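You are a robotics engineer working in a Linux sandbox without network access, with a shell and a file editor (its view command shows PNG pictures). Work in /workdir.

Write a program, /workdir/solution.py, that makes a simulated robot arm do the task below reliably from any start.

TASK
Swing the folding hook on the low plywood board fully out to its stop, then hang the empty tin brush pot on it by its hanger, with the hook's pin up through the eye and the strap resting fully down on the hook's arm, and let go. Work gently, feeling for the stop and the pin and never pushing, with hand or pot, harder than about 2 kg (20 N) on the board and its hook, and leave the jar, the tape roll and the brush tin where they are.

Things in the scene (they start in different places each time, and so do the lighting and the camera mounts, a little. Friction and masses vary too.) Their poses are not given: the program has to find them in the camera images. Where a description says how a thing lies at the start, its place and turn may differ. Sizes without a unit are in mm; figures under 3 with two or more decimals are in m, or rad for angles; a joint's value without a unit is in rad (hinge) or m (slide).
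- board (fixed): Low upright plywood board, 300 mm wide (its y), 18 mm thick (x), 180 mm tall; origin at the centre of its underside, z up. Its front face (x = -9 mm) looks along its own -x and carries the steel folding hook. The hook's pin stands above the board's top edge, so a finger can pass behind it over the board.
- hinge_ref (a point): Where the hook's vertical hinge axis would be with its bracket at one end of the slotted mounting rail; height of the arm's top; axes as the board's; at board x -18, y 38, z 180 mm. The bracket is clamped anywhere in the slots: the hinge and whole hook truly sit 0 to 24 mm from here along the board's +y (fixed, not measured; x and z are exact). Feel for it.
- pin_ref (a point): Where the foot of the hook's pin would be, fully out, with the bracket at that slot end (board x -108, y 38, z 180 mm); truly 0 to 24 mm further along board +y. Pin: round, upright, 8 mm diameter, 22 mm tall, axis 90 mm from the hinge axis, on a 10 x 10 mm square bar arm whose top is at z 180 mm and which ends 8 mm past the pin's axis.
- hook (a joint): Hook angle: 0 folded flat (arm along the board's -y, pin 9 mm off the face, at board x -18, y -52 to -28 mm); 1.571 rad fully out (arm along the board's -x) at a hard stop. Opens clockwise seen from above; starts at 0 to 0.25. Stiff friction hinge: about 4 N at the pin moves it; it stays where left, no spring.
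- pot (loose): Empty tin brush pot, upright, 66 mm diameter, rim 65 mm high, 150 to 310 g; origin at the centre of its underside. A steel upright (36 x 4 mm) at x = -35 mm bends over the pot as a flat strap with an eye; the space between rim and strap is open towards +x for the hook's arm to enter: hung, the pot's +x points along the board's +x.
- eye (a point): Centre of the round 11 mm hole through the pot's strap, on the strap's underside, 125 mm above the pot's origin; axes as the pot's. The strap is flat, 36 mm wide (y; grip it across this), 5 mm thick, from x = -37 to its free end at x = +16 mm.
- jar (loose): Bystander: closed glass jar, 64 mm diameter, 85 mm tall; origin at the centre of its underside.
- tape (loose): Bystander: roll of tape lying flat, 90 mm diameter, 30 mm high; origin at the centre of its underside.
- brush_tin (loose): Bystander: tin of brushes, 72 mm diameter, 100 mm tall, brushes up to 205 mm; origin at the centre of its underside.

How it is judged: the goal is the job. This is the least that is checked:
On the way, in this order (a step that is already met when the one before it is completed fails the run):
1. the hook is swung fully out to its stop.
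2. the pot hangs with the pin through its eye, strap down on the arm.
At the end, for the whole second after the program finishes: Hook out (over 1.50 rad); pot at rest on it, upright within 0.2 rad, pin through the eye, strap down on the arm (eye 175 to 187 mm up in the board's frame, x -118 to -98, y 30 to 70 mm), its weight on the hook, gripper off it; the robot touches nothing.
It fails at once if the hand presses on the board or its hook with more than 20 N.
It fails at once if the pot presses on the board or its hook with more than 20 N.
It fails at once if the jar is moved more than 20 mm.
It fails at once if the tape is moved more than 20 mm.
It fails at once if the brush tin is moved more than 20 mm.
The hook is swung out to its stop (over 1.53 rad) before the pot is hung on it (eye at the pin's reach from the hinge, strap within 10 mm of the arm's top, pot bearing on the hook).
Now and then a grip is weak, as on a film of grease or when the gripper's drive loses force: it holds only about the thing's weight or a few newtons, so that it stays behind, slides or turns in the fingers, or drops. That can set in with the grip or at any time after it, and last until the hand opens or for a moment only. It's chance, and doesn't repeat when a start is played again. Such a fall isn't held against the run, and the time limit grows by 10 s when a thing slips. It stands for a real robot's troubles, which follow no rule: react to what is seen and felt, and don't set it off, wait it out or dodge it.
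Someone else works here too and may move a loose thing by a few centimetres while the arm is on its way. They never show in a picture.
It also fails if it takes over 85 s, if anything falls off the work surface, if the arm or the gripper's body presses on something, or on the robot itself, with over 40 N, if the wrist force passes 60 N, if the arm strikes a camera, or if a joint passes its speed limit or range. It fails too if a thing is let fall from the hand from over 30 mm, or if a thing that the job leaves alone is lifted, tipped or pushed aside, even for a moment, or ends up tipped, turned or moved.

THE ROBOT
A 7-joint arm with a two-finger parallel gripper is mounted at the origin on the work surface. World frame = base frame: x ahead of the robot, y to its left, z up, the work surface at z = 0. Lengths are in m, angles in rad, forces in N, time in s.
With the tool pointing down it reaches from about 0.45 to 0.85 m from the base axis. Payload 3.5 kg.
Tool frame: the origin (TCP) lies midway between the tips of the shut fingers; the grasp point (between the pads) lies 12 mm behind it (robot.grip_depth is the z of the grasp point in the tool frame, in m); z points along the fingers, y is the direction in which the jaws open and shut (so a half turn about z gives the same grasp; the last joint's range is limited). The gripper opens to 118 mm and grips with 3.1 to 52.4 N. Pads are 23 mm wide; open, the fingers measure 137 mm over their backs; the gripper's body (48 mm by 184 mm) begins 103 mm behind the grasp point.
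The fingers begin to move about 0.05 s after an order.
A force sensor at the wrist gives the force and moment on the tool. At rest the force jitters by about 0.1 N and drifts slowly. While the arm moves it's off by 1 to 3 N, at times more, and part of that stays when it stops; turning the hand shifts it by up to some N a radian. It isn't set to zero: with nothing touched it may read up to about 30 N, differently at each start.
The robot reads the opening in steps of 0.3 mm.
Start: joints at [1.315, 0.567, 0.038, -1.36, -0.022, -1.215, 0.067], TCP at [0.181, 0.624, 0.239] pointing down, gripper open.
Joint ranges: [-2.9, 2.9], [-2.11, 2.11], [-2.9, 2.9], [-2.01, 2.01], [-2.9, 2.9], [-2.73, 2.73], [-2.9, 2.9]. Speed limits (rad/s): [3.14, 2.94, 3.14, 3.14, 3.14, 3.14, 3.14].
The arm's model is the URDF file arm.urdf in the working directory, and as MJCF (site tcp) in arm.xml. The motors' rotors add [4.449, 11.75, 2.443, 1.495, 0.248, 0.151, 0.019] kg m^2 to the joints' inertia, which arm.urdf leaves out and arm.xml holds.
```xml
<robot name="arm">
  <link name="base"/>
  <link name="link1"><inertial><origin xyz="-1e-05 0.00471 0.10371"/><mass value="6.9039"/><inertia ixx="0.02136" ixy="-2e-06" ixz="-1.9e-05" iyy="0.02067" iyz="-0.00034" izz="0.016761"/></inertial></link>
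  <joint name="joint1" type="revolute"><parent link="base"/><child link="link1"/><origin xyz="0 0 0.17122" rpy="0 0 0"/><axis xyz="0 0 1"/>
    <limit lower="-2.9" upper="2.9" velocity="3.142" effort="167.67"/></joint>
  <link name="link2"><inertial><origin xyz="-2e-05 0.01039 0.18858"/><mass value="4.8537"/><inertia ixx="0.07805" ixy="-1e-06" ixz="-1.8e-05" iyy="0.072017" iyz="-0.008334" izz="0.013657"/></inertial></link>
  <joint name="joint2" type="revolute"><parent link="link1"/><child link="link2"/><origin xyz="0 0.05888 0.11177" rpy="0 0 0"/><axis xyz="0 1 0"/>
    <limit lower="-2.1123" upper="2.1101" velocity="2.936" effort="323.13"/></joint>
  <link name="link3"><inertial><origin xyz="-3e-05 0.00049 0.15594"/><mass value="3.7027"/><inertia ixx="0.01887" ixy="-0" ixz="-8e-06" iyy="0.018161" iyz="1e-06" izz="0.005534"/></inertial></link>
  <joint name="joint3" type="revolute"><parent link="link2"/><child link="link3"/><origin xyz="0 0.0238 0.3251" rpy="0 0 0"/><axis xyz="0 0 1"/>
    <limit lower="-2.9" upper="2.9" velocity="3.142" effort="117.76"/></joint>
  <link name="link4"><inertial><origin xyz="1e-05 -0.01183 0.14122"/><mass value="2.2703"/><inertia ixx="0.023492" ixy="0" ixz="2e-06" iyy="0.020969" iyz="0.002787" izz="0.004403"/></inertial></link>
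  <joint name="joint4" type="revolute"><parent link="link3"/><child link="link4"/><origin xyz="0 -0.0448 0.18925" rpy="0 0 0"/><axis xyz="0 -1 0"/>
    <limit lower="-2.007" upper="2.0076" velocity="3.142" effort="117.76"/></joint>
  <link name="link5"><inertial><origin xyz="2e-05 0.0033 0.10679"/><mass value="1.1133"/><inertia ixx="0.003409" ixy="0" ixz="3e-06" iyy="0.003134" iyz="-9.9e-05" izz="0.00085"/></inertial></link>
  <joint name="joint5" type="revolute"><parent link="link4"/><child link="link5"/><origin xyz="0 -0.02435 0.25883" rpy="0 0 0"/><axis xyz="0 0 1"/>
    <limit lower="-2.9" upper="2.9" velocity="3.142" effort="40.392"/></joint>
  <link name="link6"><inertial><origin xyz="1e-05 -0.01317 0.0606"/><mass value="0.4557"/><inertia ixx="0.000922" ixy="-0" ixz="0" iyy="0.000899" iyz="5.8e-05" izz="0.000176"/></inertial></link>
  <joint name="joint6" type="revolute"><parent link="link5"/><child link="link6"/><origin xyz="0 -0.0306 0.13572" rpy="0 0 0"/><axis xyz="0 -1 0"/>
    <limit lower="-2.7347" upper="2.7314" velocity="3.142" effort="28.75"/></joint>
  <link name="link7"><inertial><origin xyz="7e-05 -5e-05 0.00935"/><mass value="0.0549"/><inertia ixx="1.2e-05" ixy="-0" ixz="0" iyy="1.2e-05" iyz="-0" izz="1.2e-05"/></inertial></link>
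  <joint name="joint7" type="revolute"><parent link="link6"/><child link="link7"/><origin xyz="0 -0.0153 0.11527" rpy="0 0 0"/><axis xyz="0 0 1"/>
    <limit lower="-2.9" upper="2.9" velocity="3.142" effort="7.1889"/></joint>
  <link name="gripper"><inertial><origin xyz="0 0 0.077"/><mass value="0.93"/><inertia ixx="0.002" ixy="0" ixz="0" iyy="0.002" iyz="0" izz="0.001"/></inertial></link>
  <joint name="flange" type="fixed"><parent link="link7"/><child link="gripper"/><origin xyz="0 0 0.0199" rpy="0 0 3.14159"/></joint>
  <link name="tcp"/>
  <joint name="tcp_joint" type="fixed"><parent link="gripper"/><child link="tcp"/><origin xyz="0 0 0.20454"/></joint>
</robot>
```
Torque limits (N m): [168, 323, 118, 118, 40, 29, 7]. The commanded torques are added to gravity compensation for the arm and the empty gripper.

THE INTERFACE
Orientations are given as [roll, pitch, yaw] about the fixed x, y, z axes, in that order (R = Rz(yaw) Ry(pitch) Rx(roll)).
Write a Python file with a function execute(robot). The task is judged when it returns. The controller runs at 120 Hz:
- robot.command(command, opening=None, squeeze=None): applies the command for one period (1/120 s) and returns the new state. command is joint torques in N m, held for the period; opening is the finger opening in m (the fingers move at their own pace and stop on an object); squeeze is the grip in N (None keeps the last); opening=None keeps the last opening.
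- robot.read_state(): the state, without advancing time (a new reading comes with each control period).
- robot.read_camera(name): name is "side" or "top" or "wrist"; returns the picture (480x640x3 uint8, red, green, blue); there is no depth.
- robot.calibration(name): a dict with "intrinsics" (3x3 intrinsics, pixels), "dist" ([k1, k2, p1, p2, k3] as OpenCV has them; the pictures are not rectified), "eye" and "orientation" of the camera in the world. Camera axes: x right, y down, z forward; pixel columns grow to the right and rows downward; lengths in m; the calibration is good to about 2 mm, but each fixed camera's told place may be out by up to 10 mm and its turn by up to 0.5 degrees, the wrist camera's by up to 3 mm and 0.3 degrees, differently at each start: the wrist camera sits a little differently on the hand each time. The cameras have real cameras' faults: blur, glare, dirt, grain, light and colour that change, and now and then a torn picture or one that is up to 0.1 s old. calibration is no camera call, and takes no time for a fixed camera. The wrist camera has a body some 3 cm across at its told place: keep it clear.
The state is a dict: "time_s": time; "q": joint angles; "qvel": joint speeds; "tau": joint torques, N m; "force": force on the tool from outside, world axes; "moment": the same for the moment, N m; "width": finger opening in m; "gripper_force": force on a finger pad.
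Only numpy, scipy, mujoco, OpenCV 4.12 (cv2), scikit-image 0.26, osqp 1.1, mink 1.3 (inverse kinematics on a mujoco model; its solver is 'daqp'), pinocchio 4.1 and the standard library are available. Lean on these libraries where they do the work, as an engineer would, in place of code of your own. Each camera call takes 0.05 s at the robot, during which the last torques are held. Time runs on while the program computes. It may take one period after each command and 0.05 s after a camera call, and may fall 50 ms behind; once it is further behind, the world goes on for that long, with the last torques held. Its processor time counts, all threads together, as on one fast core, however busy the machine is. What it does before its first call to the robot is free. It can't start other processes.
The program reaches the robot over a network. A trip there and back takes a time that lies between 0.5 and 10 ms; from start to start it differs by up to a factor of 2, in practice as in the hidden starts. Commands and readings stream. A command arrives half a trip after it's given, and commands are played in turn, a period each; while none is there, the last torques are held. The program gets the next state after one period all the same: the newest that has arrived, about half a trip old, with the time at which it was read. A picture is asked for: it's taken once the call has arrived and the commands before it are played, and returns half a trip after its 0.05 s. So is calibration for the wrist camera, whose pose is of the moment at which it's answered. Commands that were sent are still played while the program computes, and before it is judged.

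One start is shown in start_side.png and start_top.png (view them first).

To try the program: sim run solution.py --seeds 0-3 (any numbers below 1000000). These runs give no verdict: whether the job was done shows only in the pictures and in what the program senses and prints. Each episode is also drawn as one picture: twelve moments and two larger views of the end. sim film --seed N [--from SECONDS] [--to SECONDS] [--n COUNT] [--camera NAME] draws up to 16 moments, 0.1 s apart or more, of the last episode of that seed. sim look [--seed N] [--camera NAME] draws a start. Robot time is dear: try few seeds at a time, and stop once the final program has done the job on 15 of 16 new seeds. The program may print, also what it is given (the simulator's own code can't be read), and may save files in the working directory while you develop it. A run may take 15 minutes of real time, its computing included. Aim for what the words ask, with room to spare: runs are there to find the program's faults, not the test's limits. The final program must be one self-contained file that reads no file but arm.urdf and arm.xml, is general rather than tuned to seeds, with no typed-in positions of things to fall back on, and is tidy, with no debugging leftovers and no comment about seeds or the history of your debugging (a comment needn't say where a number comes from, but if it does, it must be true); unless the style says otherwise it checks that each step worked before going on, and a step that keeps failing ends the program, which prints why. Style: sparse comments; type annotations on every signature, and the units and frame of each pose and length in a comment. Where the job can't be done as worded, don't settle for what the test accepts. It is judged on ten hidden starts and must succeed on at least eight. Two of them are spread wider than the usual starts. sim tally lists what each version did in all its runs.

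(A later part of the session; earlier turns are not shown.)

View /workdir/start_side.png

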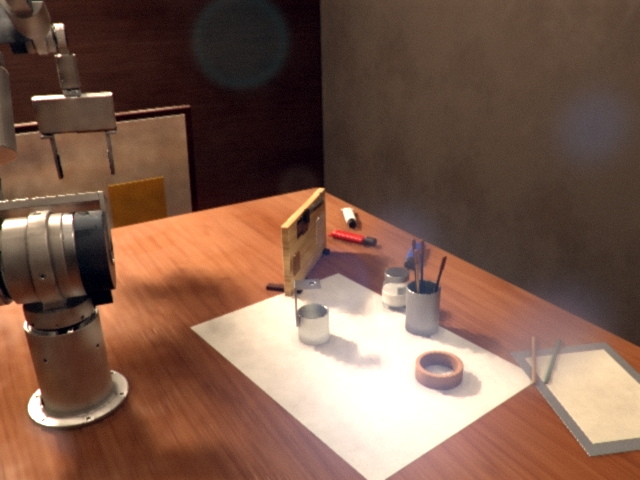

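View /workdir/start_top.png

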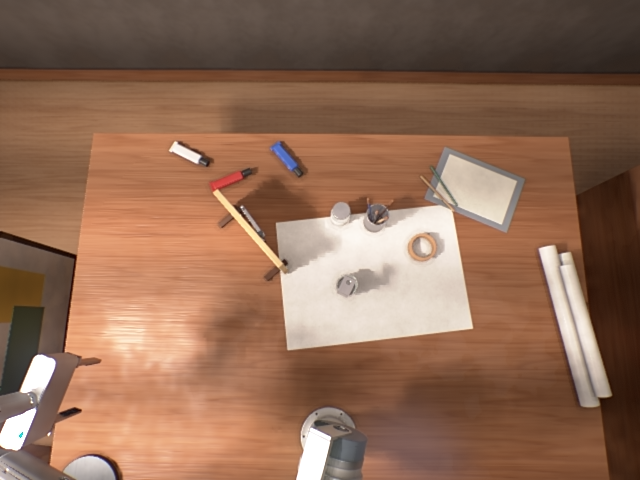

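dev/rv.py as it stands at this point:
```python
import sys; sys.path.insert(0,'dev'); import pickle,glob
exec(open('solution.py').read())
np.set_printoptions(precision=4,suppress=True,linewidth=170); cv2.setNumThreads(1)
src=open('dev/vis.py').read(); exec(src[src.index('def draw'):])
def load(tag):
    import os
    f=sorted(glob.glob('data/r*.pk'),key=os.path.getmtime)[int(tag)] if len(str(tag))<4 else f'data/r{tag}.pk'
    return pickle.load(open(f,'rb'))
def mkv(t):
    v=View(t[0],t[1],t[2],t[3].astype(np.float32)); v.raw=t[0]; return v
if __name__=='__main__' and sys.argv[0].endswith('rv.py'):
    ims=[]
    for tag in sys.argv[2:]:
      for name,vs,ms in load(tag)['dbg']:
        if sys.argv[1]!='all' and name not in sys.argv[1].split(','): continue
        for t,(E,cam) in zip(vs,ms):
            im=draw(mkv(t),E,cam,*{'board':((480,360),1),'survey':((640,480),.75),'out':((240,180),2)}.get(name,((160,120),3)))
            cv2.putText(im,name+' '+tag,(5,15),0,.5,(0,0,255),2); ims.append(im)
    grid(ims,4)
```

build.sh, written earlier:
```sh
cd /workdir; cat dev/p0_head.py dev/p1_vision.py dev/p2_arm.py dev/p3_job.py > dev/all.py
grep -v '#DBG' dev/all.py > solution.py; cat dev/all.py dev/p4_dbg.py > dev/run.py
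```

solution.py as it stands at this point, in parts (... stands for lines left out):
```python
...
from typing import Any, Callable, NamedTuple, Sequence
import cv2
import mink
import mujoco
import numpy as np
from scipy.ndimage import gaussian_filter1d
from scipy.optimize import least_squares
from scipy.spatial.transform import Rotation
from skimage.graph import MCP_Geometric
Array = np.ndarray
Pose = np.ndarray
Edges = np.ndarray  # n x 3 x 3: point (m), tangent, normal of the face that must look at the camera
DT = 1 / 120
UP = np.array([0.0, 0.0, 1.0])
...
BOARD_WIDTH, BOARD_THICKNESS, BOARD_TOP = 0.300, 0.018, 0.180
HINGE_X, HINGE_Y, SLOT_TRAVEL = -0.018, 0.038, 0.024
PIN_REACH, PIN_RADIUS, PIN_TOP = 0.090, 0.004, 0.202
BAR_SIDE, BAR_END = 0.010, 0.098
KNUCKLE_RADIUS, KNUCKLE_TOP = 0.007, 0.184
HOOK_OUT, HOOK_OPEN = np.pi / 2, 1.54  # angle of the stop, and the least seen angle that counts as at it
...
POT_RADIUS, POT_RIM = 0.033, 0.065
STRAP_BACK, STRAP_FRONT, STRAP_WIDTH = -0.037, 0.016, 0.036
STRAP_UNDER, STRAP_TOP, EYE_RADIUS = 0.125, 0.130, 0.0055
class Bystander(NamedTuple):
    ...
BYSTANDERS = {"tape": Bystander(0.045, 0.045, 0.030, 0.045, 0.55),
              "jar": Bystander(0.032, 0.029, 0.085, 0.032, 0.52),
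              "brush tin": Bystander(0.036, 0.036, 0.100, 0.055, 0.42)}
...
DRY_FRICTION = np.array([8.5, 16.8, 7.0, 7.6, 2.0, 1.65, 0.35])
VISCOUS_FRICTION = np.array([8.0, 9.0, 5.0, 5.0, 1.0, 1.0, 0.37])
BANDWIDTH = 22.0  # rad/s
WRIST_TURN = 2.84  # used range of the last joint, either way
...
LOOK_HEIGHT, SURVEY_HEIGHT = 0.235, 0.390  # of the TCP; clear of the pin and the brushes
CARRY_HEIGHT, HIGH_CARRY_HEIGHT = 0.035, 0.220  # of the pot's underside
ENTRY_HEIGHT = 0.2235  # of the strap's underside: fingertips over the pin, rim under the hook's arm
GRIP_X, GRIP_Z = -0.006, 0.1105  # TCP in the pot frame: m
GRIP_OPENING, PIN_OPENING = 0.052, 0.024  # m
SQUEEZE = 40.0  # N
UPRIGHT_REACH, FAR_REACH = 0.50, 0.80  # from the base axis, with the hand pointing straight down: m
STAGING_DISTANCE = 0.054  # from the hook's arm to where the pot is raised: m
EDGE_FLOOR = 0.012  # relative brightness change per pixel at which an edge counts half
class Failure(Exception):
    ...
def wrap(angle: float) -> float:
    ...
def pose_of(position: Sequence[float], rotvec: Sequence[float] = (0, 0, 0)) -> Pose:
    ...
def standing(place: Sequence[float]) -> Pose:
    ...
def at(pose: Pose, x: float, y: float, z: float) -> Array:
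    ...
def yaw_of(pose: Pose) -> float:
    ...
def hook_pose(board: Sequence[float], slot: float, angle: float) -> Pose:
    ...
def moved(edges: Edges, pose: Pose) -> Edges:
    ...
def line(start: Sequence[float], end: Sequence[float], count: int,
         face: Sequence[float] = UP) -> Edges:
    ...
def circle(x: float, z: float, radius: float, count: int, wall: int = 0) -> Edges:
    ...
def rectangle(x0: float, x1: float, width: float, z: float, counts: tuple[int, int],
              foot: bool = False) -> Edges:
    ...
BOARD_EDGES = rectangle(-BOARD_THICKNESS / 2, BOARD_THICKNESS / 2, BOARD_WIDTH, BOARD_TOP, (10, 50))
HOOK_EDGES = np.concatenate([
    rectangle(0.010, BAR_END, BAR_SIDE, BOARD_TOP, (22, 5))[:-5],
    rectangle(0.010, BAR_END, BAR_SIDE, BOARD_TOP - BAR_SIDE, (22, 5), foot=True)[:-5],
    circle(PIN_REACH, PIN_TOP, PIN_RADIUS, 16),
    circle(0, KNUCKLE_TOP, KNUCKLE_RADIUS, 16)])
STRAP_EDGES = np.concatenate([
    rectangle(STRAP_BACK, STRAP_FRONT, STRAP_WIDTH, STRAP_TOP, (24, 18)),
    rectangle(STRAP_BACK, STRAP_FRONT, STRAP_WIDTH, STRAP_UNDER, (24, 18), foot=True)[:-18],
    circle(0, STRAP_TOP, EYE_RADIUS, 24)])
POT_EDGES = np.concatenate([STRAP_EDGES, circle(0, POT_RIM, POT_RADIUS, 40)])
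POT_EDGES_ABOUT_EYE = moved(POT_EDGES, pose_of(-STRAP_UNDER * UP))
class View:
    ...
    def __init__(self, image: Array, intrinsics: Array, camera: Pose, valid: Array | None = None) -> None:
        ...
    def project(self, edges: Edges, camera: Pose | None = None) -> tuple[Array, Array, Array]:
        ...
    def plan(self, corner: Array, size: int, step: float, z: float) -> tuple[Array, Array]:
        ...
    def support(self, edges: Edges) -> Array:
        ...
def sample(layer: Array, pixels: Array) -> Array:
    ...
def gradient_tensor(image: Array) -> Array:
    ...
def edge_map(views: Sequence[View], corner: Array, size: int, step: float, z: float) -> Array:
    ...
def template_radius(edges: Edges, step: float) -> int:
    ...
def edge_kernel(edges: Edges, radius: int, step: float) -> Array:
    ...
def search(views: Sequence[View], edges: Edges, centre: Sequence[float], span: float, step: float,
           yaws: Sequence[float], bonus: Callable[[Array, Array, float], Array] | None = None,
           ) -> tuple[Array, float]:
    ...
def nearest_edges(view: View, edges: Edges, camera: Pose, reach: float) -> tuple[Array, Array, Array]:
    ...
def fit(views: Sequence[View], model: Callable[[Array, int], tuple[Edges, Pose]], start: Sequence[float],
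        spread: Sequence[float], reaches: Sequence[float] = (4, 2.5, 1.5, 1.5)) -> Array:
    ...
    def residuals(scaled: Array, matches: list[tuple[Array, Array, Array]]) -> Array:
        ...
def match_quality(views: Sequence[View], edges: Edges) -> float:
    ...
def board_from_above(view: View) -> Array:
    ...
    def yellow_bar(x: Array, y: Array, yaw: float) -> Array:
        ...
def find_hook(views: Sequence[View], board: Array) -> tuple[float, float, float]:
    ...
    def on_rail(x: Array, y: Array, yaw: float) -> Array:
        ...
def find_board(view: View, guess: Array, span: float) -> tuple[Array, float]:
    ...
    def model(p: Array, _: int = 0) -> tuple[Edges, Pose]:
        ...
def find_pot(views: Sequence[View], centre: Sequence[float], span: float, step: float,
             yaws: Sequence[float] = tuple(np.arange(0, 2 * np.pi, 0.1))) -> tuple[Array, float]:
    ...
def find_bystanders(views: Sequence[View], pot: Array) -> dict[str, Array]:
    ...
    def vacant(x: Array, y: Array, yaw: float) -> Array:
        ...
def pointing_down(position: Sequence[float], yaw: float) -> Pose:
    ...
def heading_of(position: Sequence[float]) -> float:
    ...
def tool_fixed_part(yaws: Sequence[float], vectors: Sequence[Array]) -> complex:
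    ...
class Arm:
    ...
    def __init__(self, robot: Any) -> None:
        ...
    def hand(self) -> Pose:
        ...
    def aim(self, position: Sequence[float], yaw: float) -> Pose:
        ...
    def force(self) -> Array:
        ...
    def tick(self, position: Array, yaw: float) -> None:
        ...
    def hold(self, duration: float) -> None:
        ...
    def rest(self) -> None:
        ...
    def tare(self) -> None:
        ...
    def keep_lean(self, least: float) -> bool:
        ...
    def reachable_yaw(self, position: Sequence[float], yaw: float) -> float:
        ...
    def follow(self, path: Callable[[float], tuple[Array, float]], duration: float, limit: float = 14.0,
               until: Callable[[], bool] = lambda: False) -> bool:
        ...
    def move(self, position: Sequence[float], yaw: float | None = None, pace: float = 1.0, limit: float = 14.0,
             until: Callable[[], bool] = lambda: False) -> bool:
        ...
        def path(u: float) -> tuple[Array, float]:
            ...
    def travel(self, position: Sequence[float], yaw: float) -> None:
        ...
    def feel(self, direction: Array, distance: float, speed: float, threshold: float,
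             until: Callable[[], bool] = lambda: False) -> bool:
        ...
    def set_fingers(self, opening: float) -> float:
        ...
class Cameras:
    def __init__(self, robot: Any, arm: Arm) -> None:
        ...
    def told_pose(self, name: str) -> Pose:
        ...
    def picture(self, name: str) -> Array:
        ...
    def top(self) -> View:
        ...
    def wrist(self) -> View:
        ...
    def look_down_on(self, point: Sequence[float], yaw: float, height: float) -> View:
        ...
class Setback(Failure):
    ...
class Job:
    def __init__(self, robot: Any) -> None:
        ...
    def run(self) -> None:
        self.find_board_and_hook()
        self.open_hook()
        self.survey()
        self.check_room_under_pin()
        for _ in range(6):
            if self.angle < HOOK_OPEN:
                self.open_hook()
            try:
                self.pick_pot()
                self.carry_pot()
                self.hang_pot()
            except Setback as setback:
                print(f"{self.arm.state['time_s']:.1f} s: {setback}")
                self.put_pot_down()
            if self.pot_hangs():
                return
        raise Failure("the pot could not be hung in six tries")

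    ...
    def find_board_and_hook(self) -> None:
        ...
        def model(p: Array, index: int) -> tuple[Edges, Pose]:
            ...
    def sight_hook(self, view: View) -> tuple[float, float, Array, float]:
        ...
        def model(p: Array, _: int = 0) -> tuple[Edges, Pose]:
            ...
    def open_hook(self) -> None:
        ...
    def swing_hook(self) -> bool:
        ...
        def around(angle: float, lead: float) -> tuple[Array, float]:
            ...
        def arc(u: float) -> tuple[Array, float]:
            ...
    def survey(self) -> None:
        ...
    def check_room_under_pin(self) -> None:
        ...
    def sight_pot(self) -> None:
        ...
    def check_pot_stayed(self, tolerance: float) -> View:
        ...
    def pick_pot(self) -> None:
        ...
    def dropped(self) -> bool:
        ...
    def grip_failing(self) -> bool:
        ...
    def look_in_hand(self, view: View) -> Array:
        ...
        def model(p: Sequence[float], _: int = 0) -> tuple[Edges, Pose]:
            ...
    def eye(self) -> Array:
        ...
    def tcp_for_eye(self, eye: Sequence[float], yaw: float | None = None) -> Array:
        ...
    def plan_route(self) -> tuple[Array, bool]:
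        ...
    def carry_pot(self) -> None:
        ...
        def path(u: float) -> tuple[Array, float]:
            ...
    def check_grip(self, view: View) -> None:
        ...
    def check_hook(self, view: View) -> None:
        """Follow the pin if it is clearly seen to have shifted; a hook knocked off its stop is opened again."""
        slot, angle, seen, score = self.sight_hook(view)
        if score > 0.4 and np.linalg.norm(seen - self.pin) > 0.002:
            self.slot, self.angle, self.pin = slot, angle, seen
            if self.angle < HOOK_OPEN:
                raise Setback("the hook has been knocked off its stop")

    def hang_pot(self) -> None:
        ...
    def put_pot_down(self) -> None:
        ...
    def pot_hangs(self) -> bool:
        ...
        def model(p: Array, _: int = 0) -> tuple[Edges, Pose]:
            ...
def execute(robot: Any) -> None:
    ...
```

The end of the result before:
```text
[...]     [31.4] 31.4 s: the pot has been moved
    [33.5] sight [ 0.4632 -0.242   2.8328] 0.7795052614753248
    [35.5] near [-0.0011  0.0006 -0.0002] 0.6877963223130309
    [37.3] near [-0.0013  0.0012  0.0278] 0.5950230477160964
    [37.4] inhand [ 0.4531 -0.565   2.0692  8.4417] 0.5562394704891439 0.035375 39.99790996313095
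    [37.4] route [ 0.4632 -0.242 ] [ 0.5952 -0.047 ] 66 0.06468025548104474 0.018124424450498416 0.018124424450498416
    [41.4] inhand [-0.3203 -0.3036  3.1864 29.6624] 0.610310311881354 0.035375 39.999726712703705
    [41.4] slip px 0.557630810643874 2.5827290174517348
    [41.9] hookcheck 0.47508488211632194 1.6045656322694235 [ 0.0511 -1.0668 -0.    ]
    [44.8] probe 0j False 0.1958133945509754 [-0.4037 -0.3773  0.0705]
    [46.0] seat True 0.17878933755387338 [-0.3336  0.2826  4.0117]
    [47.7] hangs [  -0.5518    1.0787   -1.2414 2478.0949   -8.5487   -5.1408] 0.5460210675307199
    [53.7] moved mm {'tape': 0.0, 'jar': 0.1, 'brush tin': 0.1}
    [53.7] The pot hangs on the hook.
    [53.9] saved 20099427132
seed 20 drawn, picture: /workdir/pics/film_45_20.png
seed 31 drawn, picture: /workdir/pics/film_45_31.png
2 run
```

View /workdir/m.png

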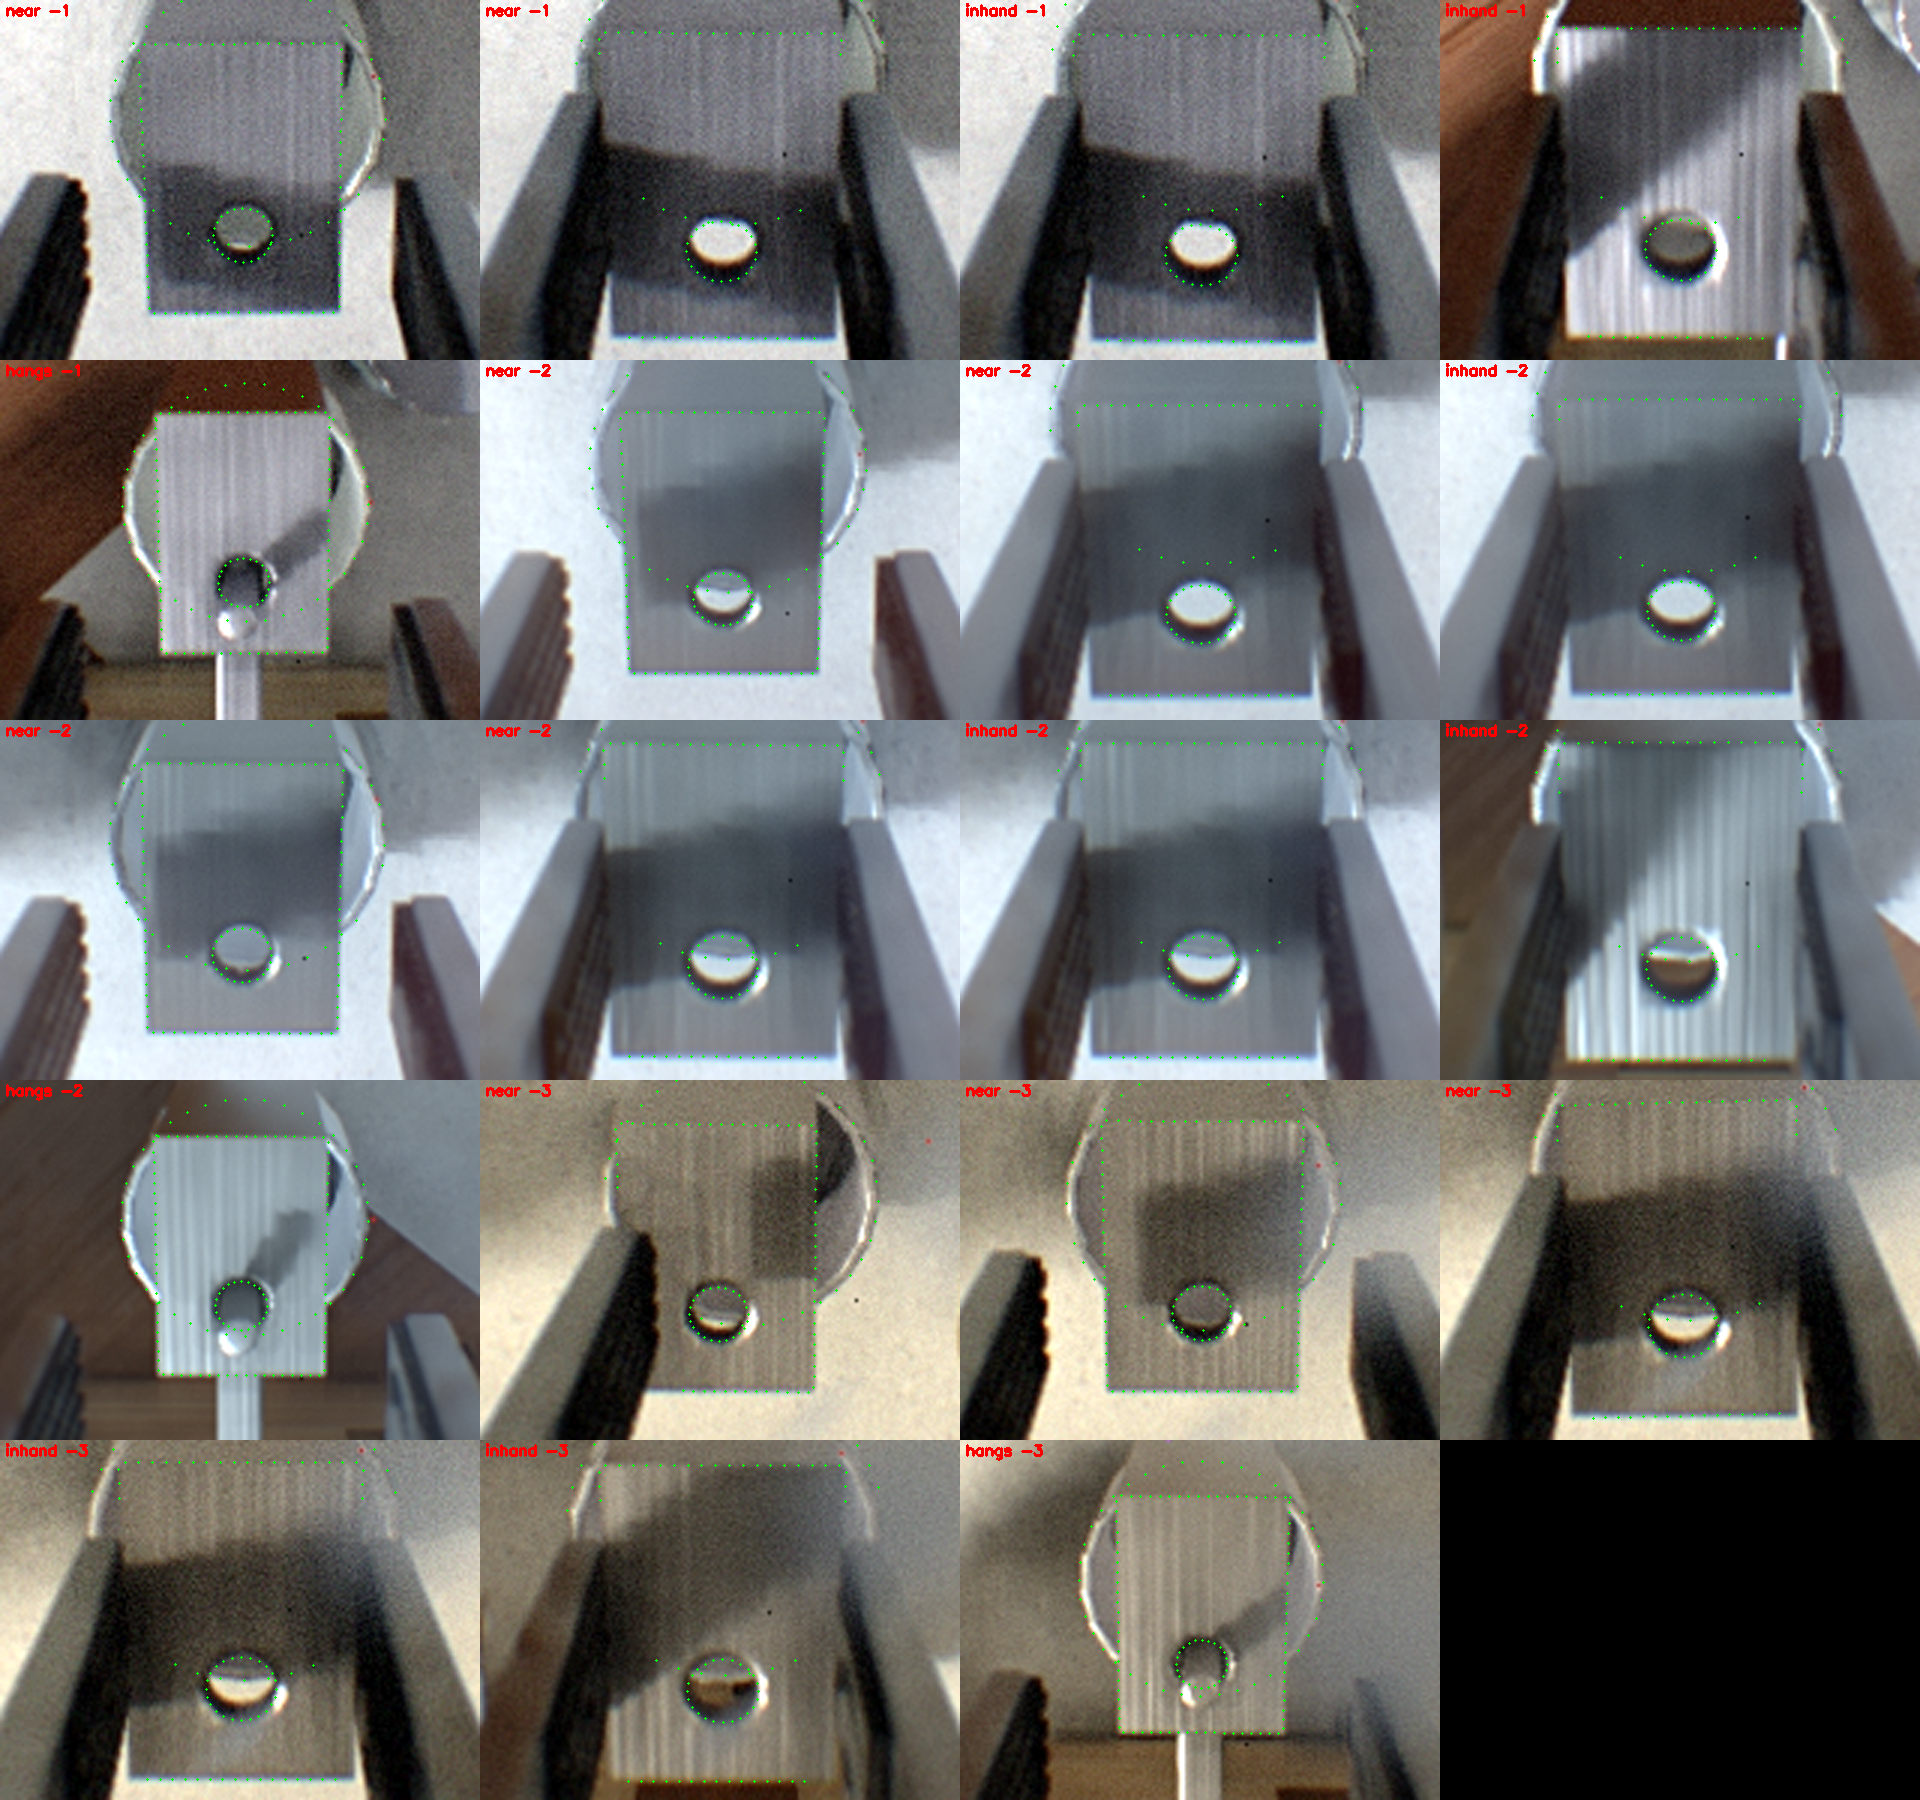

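```bash
cd /workdir; sed -i 's/if score > 0.4 and np.linalg.norm(seen/if score > 0.55 and np.linalg.norm(seen/' dev/p3_job.py; sh dev/build.sh; awk 'length>120{print FILENAME": "FNR}' solution.py; grep -nE "DBG|dbg|seed" solution.py; sed -n 1,75p solution.py; sim run solution.py --seeds 1000-1015 | tee final1.txt
```

```text
"""Swing the folding hook out to its stop and hang the brush pot on its pin.

Units are m, rad, s and N unless a comment says otherwise. A Pose is a 4x4 transform;
a "place" is (x, y, yaw) of a thing standing on the work surface, in the world frame.
"""
from typing import Any, Callable, NamedTuple, Sequence

import cv2
import mink
import mujoco
import numpy as np
from scipy.ndimage import gaussian_filter1d
from scipy.optimize import least_squares
from scipy.spatial.transform import Rotation
from skimage.graph import MCP_Geometric

Array = np.ndarray
Pose = np.ndarray
Edges = np.ndarray  # n x 3 x 3: point (m), tangent, normal of the face that must look at the camera

DT = 1 / 120
UP = np.array([0.0, 0.0, 1.0])

# Board and hook: m, board frame.
BOARD_WIDTH, BOARD_THICKNESS, BOARD_TOP = 0.300, 0.018, 0.180
HINGE_X, HINGE_Y, SLOT_TRAVEL = -0.018, 0.038, 0.024
PIN_REACH, PIN_RADIUS, PIN_TOP = 0.090, 0.004, 0.202
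BAR_SIDE, BAR_END = 0.010, 0.098
KNUCKLE_RADIUS, KNUCKLE_TOP = 0.007, 0.184
HOOK_OUT, HOOK_OPEN = np.pi / 2, 1.54  # angle of the stop, and the least seen angle that counts as at it

# Pot: m, pot frame.
POT_RADIUS, POT_RIM = 0.033, 0.065
STRAP_BACK, STRAP_FRONT, STRAP_WIDTH = -0.037, 0.016, 0.036
STRAP_UNDER, STRAP_TOP, EYE_RADIUS = 0.125, 0.130, 0.0055


class Bystander(NamedTuple):
    radius: float  # m
    top_radius: float  # of the circle seen from above: m
    height: float  # of that circle: m
    keep_clear: float  # radius that the carried pot and the fingers stay out of: m
    least_score: float  # for the circle to count as found


BYSTANDERS = {"tape": Bystander(0.045, 0.045, 0.030, 0.045, 0.55),
              "jar": Bystander(0.032, 0.029, 0.085, 0.032, 0.52),
              "brush tin": Bystander(0.036, 0.036, 0.100, 0.055, 0.42)}

# Joint friction to compensate: N m, and N m s/rad.
DRY_FRICTION = np.array([8.5, 16.8, 7.0, 7.6, 2.0, 1.65, 0.35])
VISCOUS_FRICTION = np.array([8.0, 9.0, 5.0, 5.0, 1.0, 1.0, 0.37])
BANDWIDTH = 22.0  # rad/s
WRIST_TURN = 2.84  # used range of the last joint, either way

# Heights: m above the work surface.
LOOK_HEIGHT, SURVEY_HEIGHT = 0.235, 0.390  # of the TCP; clear of the pin and the brushes
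CARRY_HEIGHT, HIGH_CARRY_HEIGHT = 0.035, 0.220  # of the pot's underside
ENTRY_HEIGHT = 0.2235  # of the strap's underside: fingertips over the pin, rim under the hook's arm

GRIP_X, GRIP_Z = -0.006, 0.1105  # TCP in the pot frame: m
GRIP_OPENING, PIN_OPENING = 0.052, 0.024  # m
SQUEEZE = 40.0  # N
UPRIGHT_REACH, FAR_REACH = 0.50, 0.80  # from the base axis, with the hand pointing straight down: m
STAGING_DISTANCE = 0.054  # from the hook's arm to where the pot is raised: m
EDGE_FLOOR = 0.012  # relative brightness change per pixel at which an edge counts half


class Failure(Exception):
    """A step could not be done; the message says why."""


# ---------------------------------------------------------------- geometry

def wrap(angle: float) -> float:
seed 1000: ran (56.38 s, 4.72 s of it while the program computed)
  peaks (forces smoothed over 0.04 s; joint_speed as a share of its limit): {'wrist_N': 9.2, 'joint_speed': 0.77}; upsets: ['pot was moved 30 mm at 27.8 s']
  printed:
    35.2 s: the pot stood too near the base for an upright grip, so it is moved out
    The pot hangs on the hook.
seed 1001: ran (65.11 s, 5.26 s of it while the program computed)
  peaks (forces smoothed over 0.04 s; joint_speed as a share of its limit): {'wrist_N': 9.83, 'joint_speed': 0.78}; upsets: ['pot was moved 31 mm at 30.9 s']
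  printed:
    31.8 s: the pot has been moved
    45.0 s: the pot has slipped in the fingers
    The pot hangs on the hook.
seed 1002: ran (55.78 s, 4.44 s of it while the program computed)
  peaks (forces smoothed over 0.04 s; joint_speed as a share of its limit): {'wrist_N': 9.01, 'joint_speed': 0.77}
  printed:
    34.2 s: the pot stood too near the base for an upright grip, so it is moved out
    The pot hangs on the hook.
seed 1003: ran (57.18 s, 4.58 s of it while the program computed)
  peaks (forces smoothed over 0.04 s; joint_speed as a share of its limit): {'wrist_N': 8.82, 'joint_speed': 0.77}; upsets: ['pot was moved 34 mm at 29.0 s']
  printed:
    37.0 s: the pot stood too near the base for an upright grip, so it is moved out
    The pot hangs on the hook.
seed 1004: ran (47.55 s, 3.92 s of it while the program computed)
  peaks (forces smoothed over 0.04 s; joint_speed as a share of its limit): {'wrist_N': 8.97, 'joint_speed': 0.76}; upsets: ['pot was moved 32 mm at 27.5 s']
  printed:
    The pot hangs on the hook.
seed 1005: ran (72.21 s, 5.62 s of it while the program computed)
  peaks (forces smoothed over 0.04 s; joint_speed as a share of its limit): {'wrist_N': 8.7, 'joint_speed': 0.76}
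  printed:
    33.3 s: the pot has been moved
    40.2 s: the grip failed or the pot touched something while it was carried
    52.5 s: the pot has slipped in the fingers
    The pot hangs on the hook.
seed 1006: ran (52.66 s, 5.12 s of it while the program computed)
  peaks (forces smoothed over 0.04 s; joint_speed as a share of its limit): {'wrist_N': 10.0, 'joint_speed': 0.77}; upsets: ['pot was moved 27 mm at 32.7 s']
  printed:
    33.7 s: the pot has been moved
    The pot hangs on the hook.
seed 1007: ran (65.77 s, 5.33 s of it while the program computed)
  peaks (forces smoothed over 0.04 s; joint_speed as a share of its limit): {'wrist_N': 9.62, 'joint_speed': 0.78}; upsets: ['pot was moved 19 mm at 27.7 s']
  printed:
    32.6 s: the pot has been moved
    38.9 s: the pot has been moved
    45.2 s: the pot has been moved
    51.4 s: the pot has been moved
    57.6 s: the pot has been moved
    63.9 s: the pot has been moved
    Stopped: the pot could not be hung in six tries.
seed 1008: ran (48.26 s, 4.12 s of it while the program computed)
  peaks (forces smoothed over 0.04 s; joint_speed as a share of its limit): {'wrist_N': 9.09, 'joint_speed': 0.76}; upsets: ['pot was moved 19 mm at 28.3 s']
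  printed:
    The pot hangs on the hook.
seed 1009: ran (57.34 s, 4.97 s of it while the program computed)
  peaks (forces smoothed over 0.04 s; joint_speed as a share of its limit): {'wrist_N': 10.03, 'joint_speed': 0.76}; upsets: ['pot was moved 32 mm at 29.7 s']
  printed:
    37.3 s: the pot stood too near the base for an upright grip, so it is moved out
    The pot hangs on the hook.
seed 1010: ran (46.6 s, 4.28 s of it while the program computed)
  peaks (forces smoothed over 0.04 s; joint_speed as a share of its limit): {'wrist_N': 9.88, 'joint_speed': 0.76}
  printed:
    The pot hangs on the hook.
seed 1011: ran (54.32 s, 4.81 s of it while the program computed)
  peaks (forces smoothed over 0.04 s; joint_speed as a share of its limit): {'wrist_N': 9.77, 'joint_speed': 0.76}; upsets: ['pot was moved 32 mm at 16.3 s']
  printed:
    34.5 s: the pot stood too near the base for an upright grip, so it is moved out
    The pot hangs on the hook.
seed 1012: ran (61.26 s, 4.54 s of it while the program computed)
  peaks (forces smoothed over 0.04 s; joint_speed as a share of its limit): {'wrist_N': 8.2, 'joint_speed': 0.76}
  printed:
    41.2 s: the pot has slipped in the fingers
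    The pot hangs on the hook.
seed 1013: ran (29.01 s, 3.56 s of it while the program computed)
  peaks (forces smoothed over 0.04 s; joint_speed as a share of its limit): {'wrist_N': 9.31, 'joint_speed': 0.79}; upsets: ['pot was moved 30 mm at 14.5 s']
  printed:
    Stopped: the jar stands where the pot has to hang, 24 mm from the pin's axis, and must not be moved.
seed 1014: ran (61.63 s, 4.83 s of it while the program computed)
  peaks (forces smoothed over 0.04 s; joint_speed as a share of its limit): {'wrist_N': 9.05, 'joint_speed': 0.77}
  printed:
    34.3 s: the grip failed or the pot touched something while it was carried
    41.6 s: the pot stood too near the base for an upright grip, so it is moved out
    The pot hangs on the hook.
seed 1015: ran (52.33 s, 4.66 s of it while the program computed)
  peaks (forces smoothed over 0.04 s; joint_speed as a share of its limit): {'wrist_N': 8.78, 'joint_speed': 0.75}; upsets: ['pot was moved 29 mm at 29.7 s']
  printed:
    31.5 s: the pot has been moved
    The pot hangs on the hook.
seed 1000 drawn, picture: /workdir/pics/film_61_1000.png
seed 1001 drawn, picture: /workdir/pics/film_61_1001.png
seed 1002 drawn, picture: /workdir/pics/film_61_1002.png
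seed 1003 drawn, picture: /workdir/pics/film_61_1003.png
seed 1004 drawn, picture: /workdir/pics/film_61_1004.png
seed 1005 drawn, picture: /workdir/pics/film_61_1005.png
seed 1006 drawn, picture: /workdir/pics/film_61_1006.png
seed 1007 drawn, picture: /workdir/pics/film_61_1007.png
seed 1008 drawn, picture: /workdir/pics/film_61_1008.png
seed 1009 drawn, picture: /workdir/pics/film_61_1009.png
seed 1010 drawn, picture: /workdir/pics/film_61_1010.png
seed 1011 drawn, picture: /workdir/pics/film_61_1011.png
seed 1012 drawn, picture: /workdir/pics/film_61_1012.png
seed 1013 drawn, picture: /workdir/pics/film_61_1013.png
seed 1014 drawn, picture: /workdir/pics/film_61_1014.png
seed 1015 drawn, picture: /workdir/pics/film_61_1015.png
16 run
```

```bash
cd /workdir; sed 's/< 68:/< 0:/; s/for _ in range(6):/for _ in range(3):/' dev/run.py > dev/r3.py; sim run dev/r3.py --seeds 1007,1005,1012 > out5.txt; grep -vE "\] (top|board|hook|drag|tape|jar|brush) |drawn" out5.txt; python dev/rv.py sight,near,inhand $(grep saved out5.txt | awk '{print $3}' | sed -n '1,2p')
```

View /workdir/m.png

```text
seed 1007: ran (46.18 s, 3.66 s of it while the program computed)
  peaks (forces smoothed over 0.04 s; joint_speed as a share of its limit): {'wrist_N': 9.42, 'joint_speed': 0.78}; upsets: ['pot was moved 19 mm at 27.1 s']
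  printed:
    [7.5] fit [ 0.5318  0.2104  2.3457  0.0143  0.2224 -0.0008  0.     -0.     -0.0001  0.0022  0.0004]
    [19.8] out True 0.014148126985776038 1.5753642871805467 [ 0.0009 -0.2213  0.    ]
    [26.4] survey [ 0.5442 -0.2612  5.3076] 0.7133864121963092
    [28.2] sight [ 0.5526 -0.2448  5.2917] 0.726821954009926
    [30.2] near [-0.0001  0.0004  0.0004] 0.7421693709174664
    [32.1] near [ 0.0177 -0.0274 -0.3831] 0.30394880137183994
    [32.1] 32.0 s: the pot has been moved
    [34.4] sight [ 0.5529 -0.2452  5.2936] 0.7466296601882795
    [36.5] near [-0.0001  0.0009  0.0105] 0.7311710790696306
    [38.2] near [ 0.018  -0.0268 -0.3688] 0.2907898388496747
    [38.2] 38.2 s: the pot has been moved
    [40.6] sight [ 0.5529 -0.2451  5.2871] 0.7251485007269185
    [42.6] near [0.     0.0009 0.0167] 0.7103644519124246
    [44.3] near [ 0.0179 -0.027  -0.3719] 0.2761063998663985
    [44.3] 44.3 s: the pot has been moved
    [44.7] Stopped: the pot could not be hung in six tries.
    [44.9] saved 21033029819
seed 1005: ran (52.55 s, 4.16 s of it while the program computed)
  peaks (forces smoothed over 0.04 s; joint_speed as a share of its limit): {'wrist_N': 9.67, 'joint_speed': 0.76}
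  printed:
    [7.7] fit [ 0.4769  0.4005  2.5666  0.02    0.2466 -0.0004  0.0002 -0.0001  0.0004  0.001   0.0003]
    [19.9] out True 0.019729992695538705 1.5776632285873289 [ 0.0021 -0.2743  0.    ]
    [26.6] survey [ 0.4801 -0.1442  4.2915] 0.6670115056206225
    [28.5] sight [ 0.4801 -0.1448  4.2959] 0.7820347720043928
    [30.5] near [ 0.0009  0.0009 -0.0013] 0.6871475171198482
    [32.4] near [-0.0144 -0.0283  0.2564] 0.3256709681255175
    [32.4] 32.3 s: the pot has been moved
    [34.8] sight [ 0.48   -0.1448  4.2985] 0.8008177300847944
    [36.7] near [ 0.0009  0.0009 -0.0004] 0.7025839013640333
    [38.5] near [-0.0007  0.0012  0.1691] 0.4932805395344963
    [38.6] inhand [-0.9156  0.6895  0.9444 11.4634] 0.6425933091431891 0.035375 39.99630510807037
    [38.6] route [ 0.48   -0.1448] [0.519  0.2392] 129 0.11960276296631786 0.01798274711153166 0.01798274711153166
    [44.7] inhand [-0.6176  0.1585  1.8634  2.088 ] 0.8464673057266684 0.035375 39.997254610061646
    [44.7] slip px 1.17223998534645 1.3636156801099064
    [45.2] hookcheck 0.7833838198177784 1.5725224906368855 [-0.0009 -0.8049  0.    ]
    [48.1] probe 0j False 0.19581236428100396 [ 0.1834 -0.36   -0.02  ]
    [49.3] seat True 0.17888694582740633 [-0.9075  0.4073  4.018 ]
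    [51.0] hangs [   0.3499   -0.7938    0.0714 2583.4778   -3.9237  -15.0003] 0.7024885441712937
    [51.0] The pot hangs on the hook.
    [51.2] saved 21033103317
seed 1012: ran (48.94 s, 3.9 s of it while the program computed)
  peaks (forces smoothed over 0.04 s; joint_speed as a share of its limit): {'wrist_N': 8.64, 'joint_speed': 0.76}
  printed:
    [7.8] fit [ 0.543   0.376   2.6828  0.012   0.168  -0.0001  0.0002  0.0001  0.0008  0.0005  0.0001]
    [20.2] out True 0.012372001602529175 1.5787603870485152 [ 0.0029 -0.0957  0.    ]
    [26.7] survey [ 0.6032 -0.2588  1.3708] 0.7524545985058579
    [30.5] sight [ 0.603 -0.259  1.369] 0.785639698718896
    [32.5] near [-0.0002 -0.0013  0.0142] 0.7643004172216236
    [34.3] near [-0.0006 -0.0012  0.0317] 0.6706307863517594
    [34.4] inhand [-1.2548  0.5126 -0.2013 45.1824] 0.7648054167348832 0.035375 39.98899430036545
    [34.4] route [ 0.603 -0.259] [0.597 0.23 ] 164 0.05411566703417904 0.018009530900192985 0.018009530900192985
    [41.1] inhand [-0.4894 -0.2938  0.9254  1.598 ] 0.7831000361869527 0.035375 39.99026119709015
    [41.1] slip px 1.6450778697312378 4.869035124699984
    [41.6] hookcheck 0.8036454537020437 1.5751772360689722 [-0.0006 -1.1202  0.    ]
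    [44.5] probe 0j False 0.1958149921833522 [-0.1534 -0.1163 -0.1429]
    [45.7] seat True 0.17876406297703168 [-0.7939  0.2268  4.1667]
    [47.4] hangs [   0.2396    0.5306    0.8121 2685.8176   -1.6299   -7.3617] 0.7089627150169402
    [47.4] The pot hangs on the hook.
    [47.6] saved 21033030466
3 run
```

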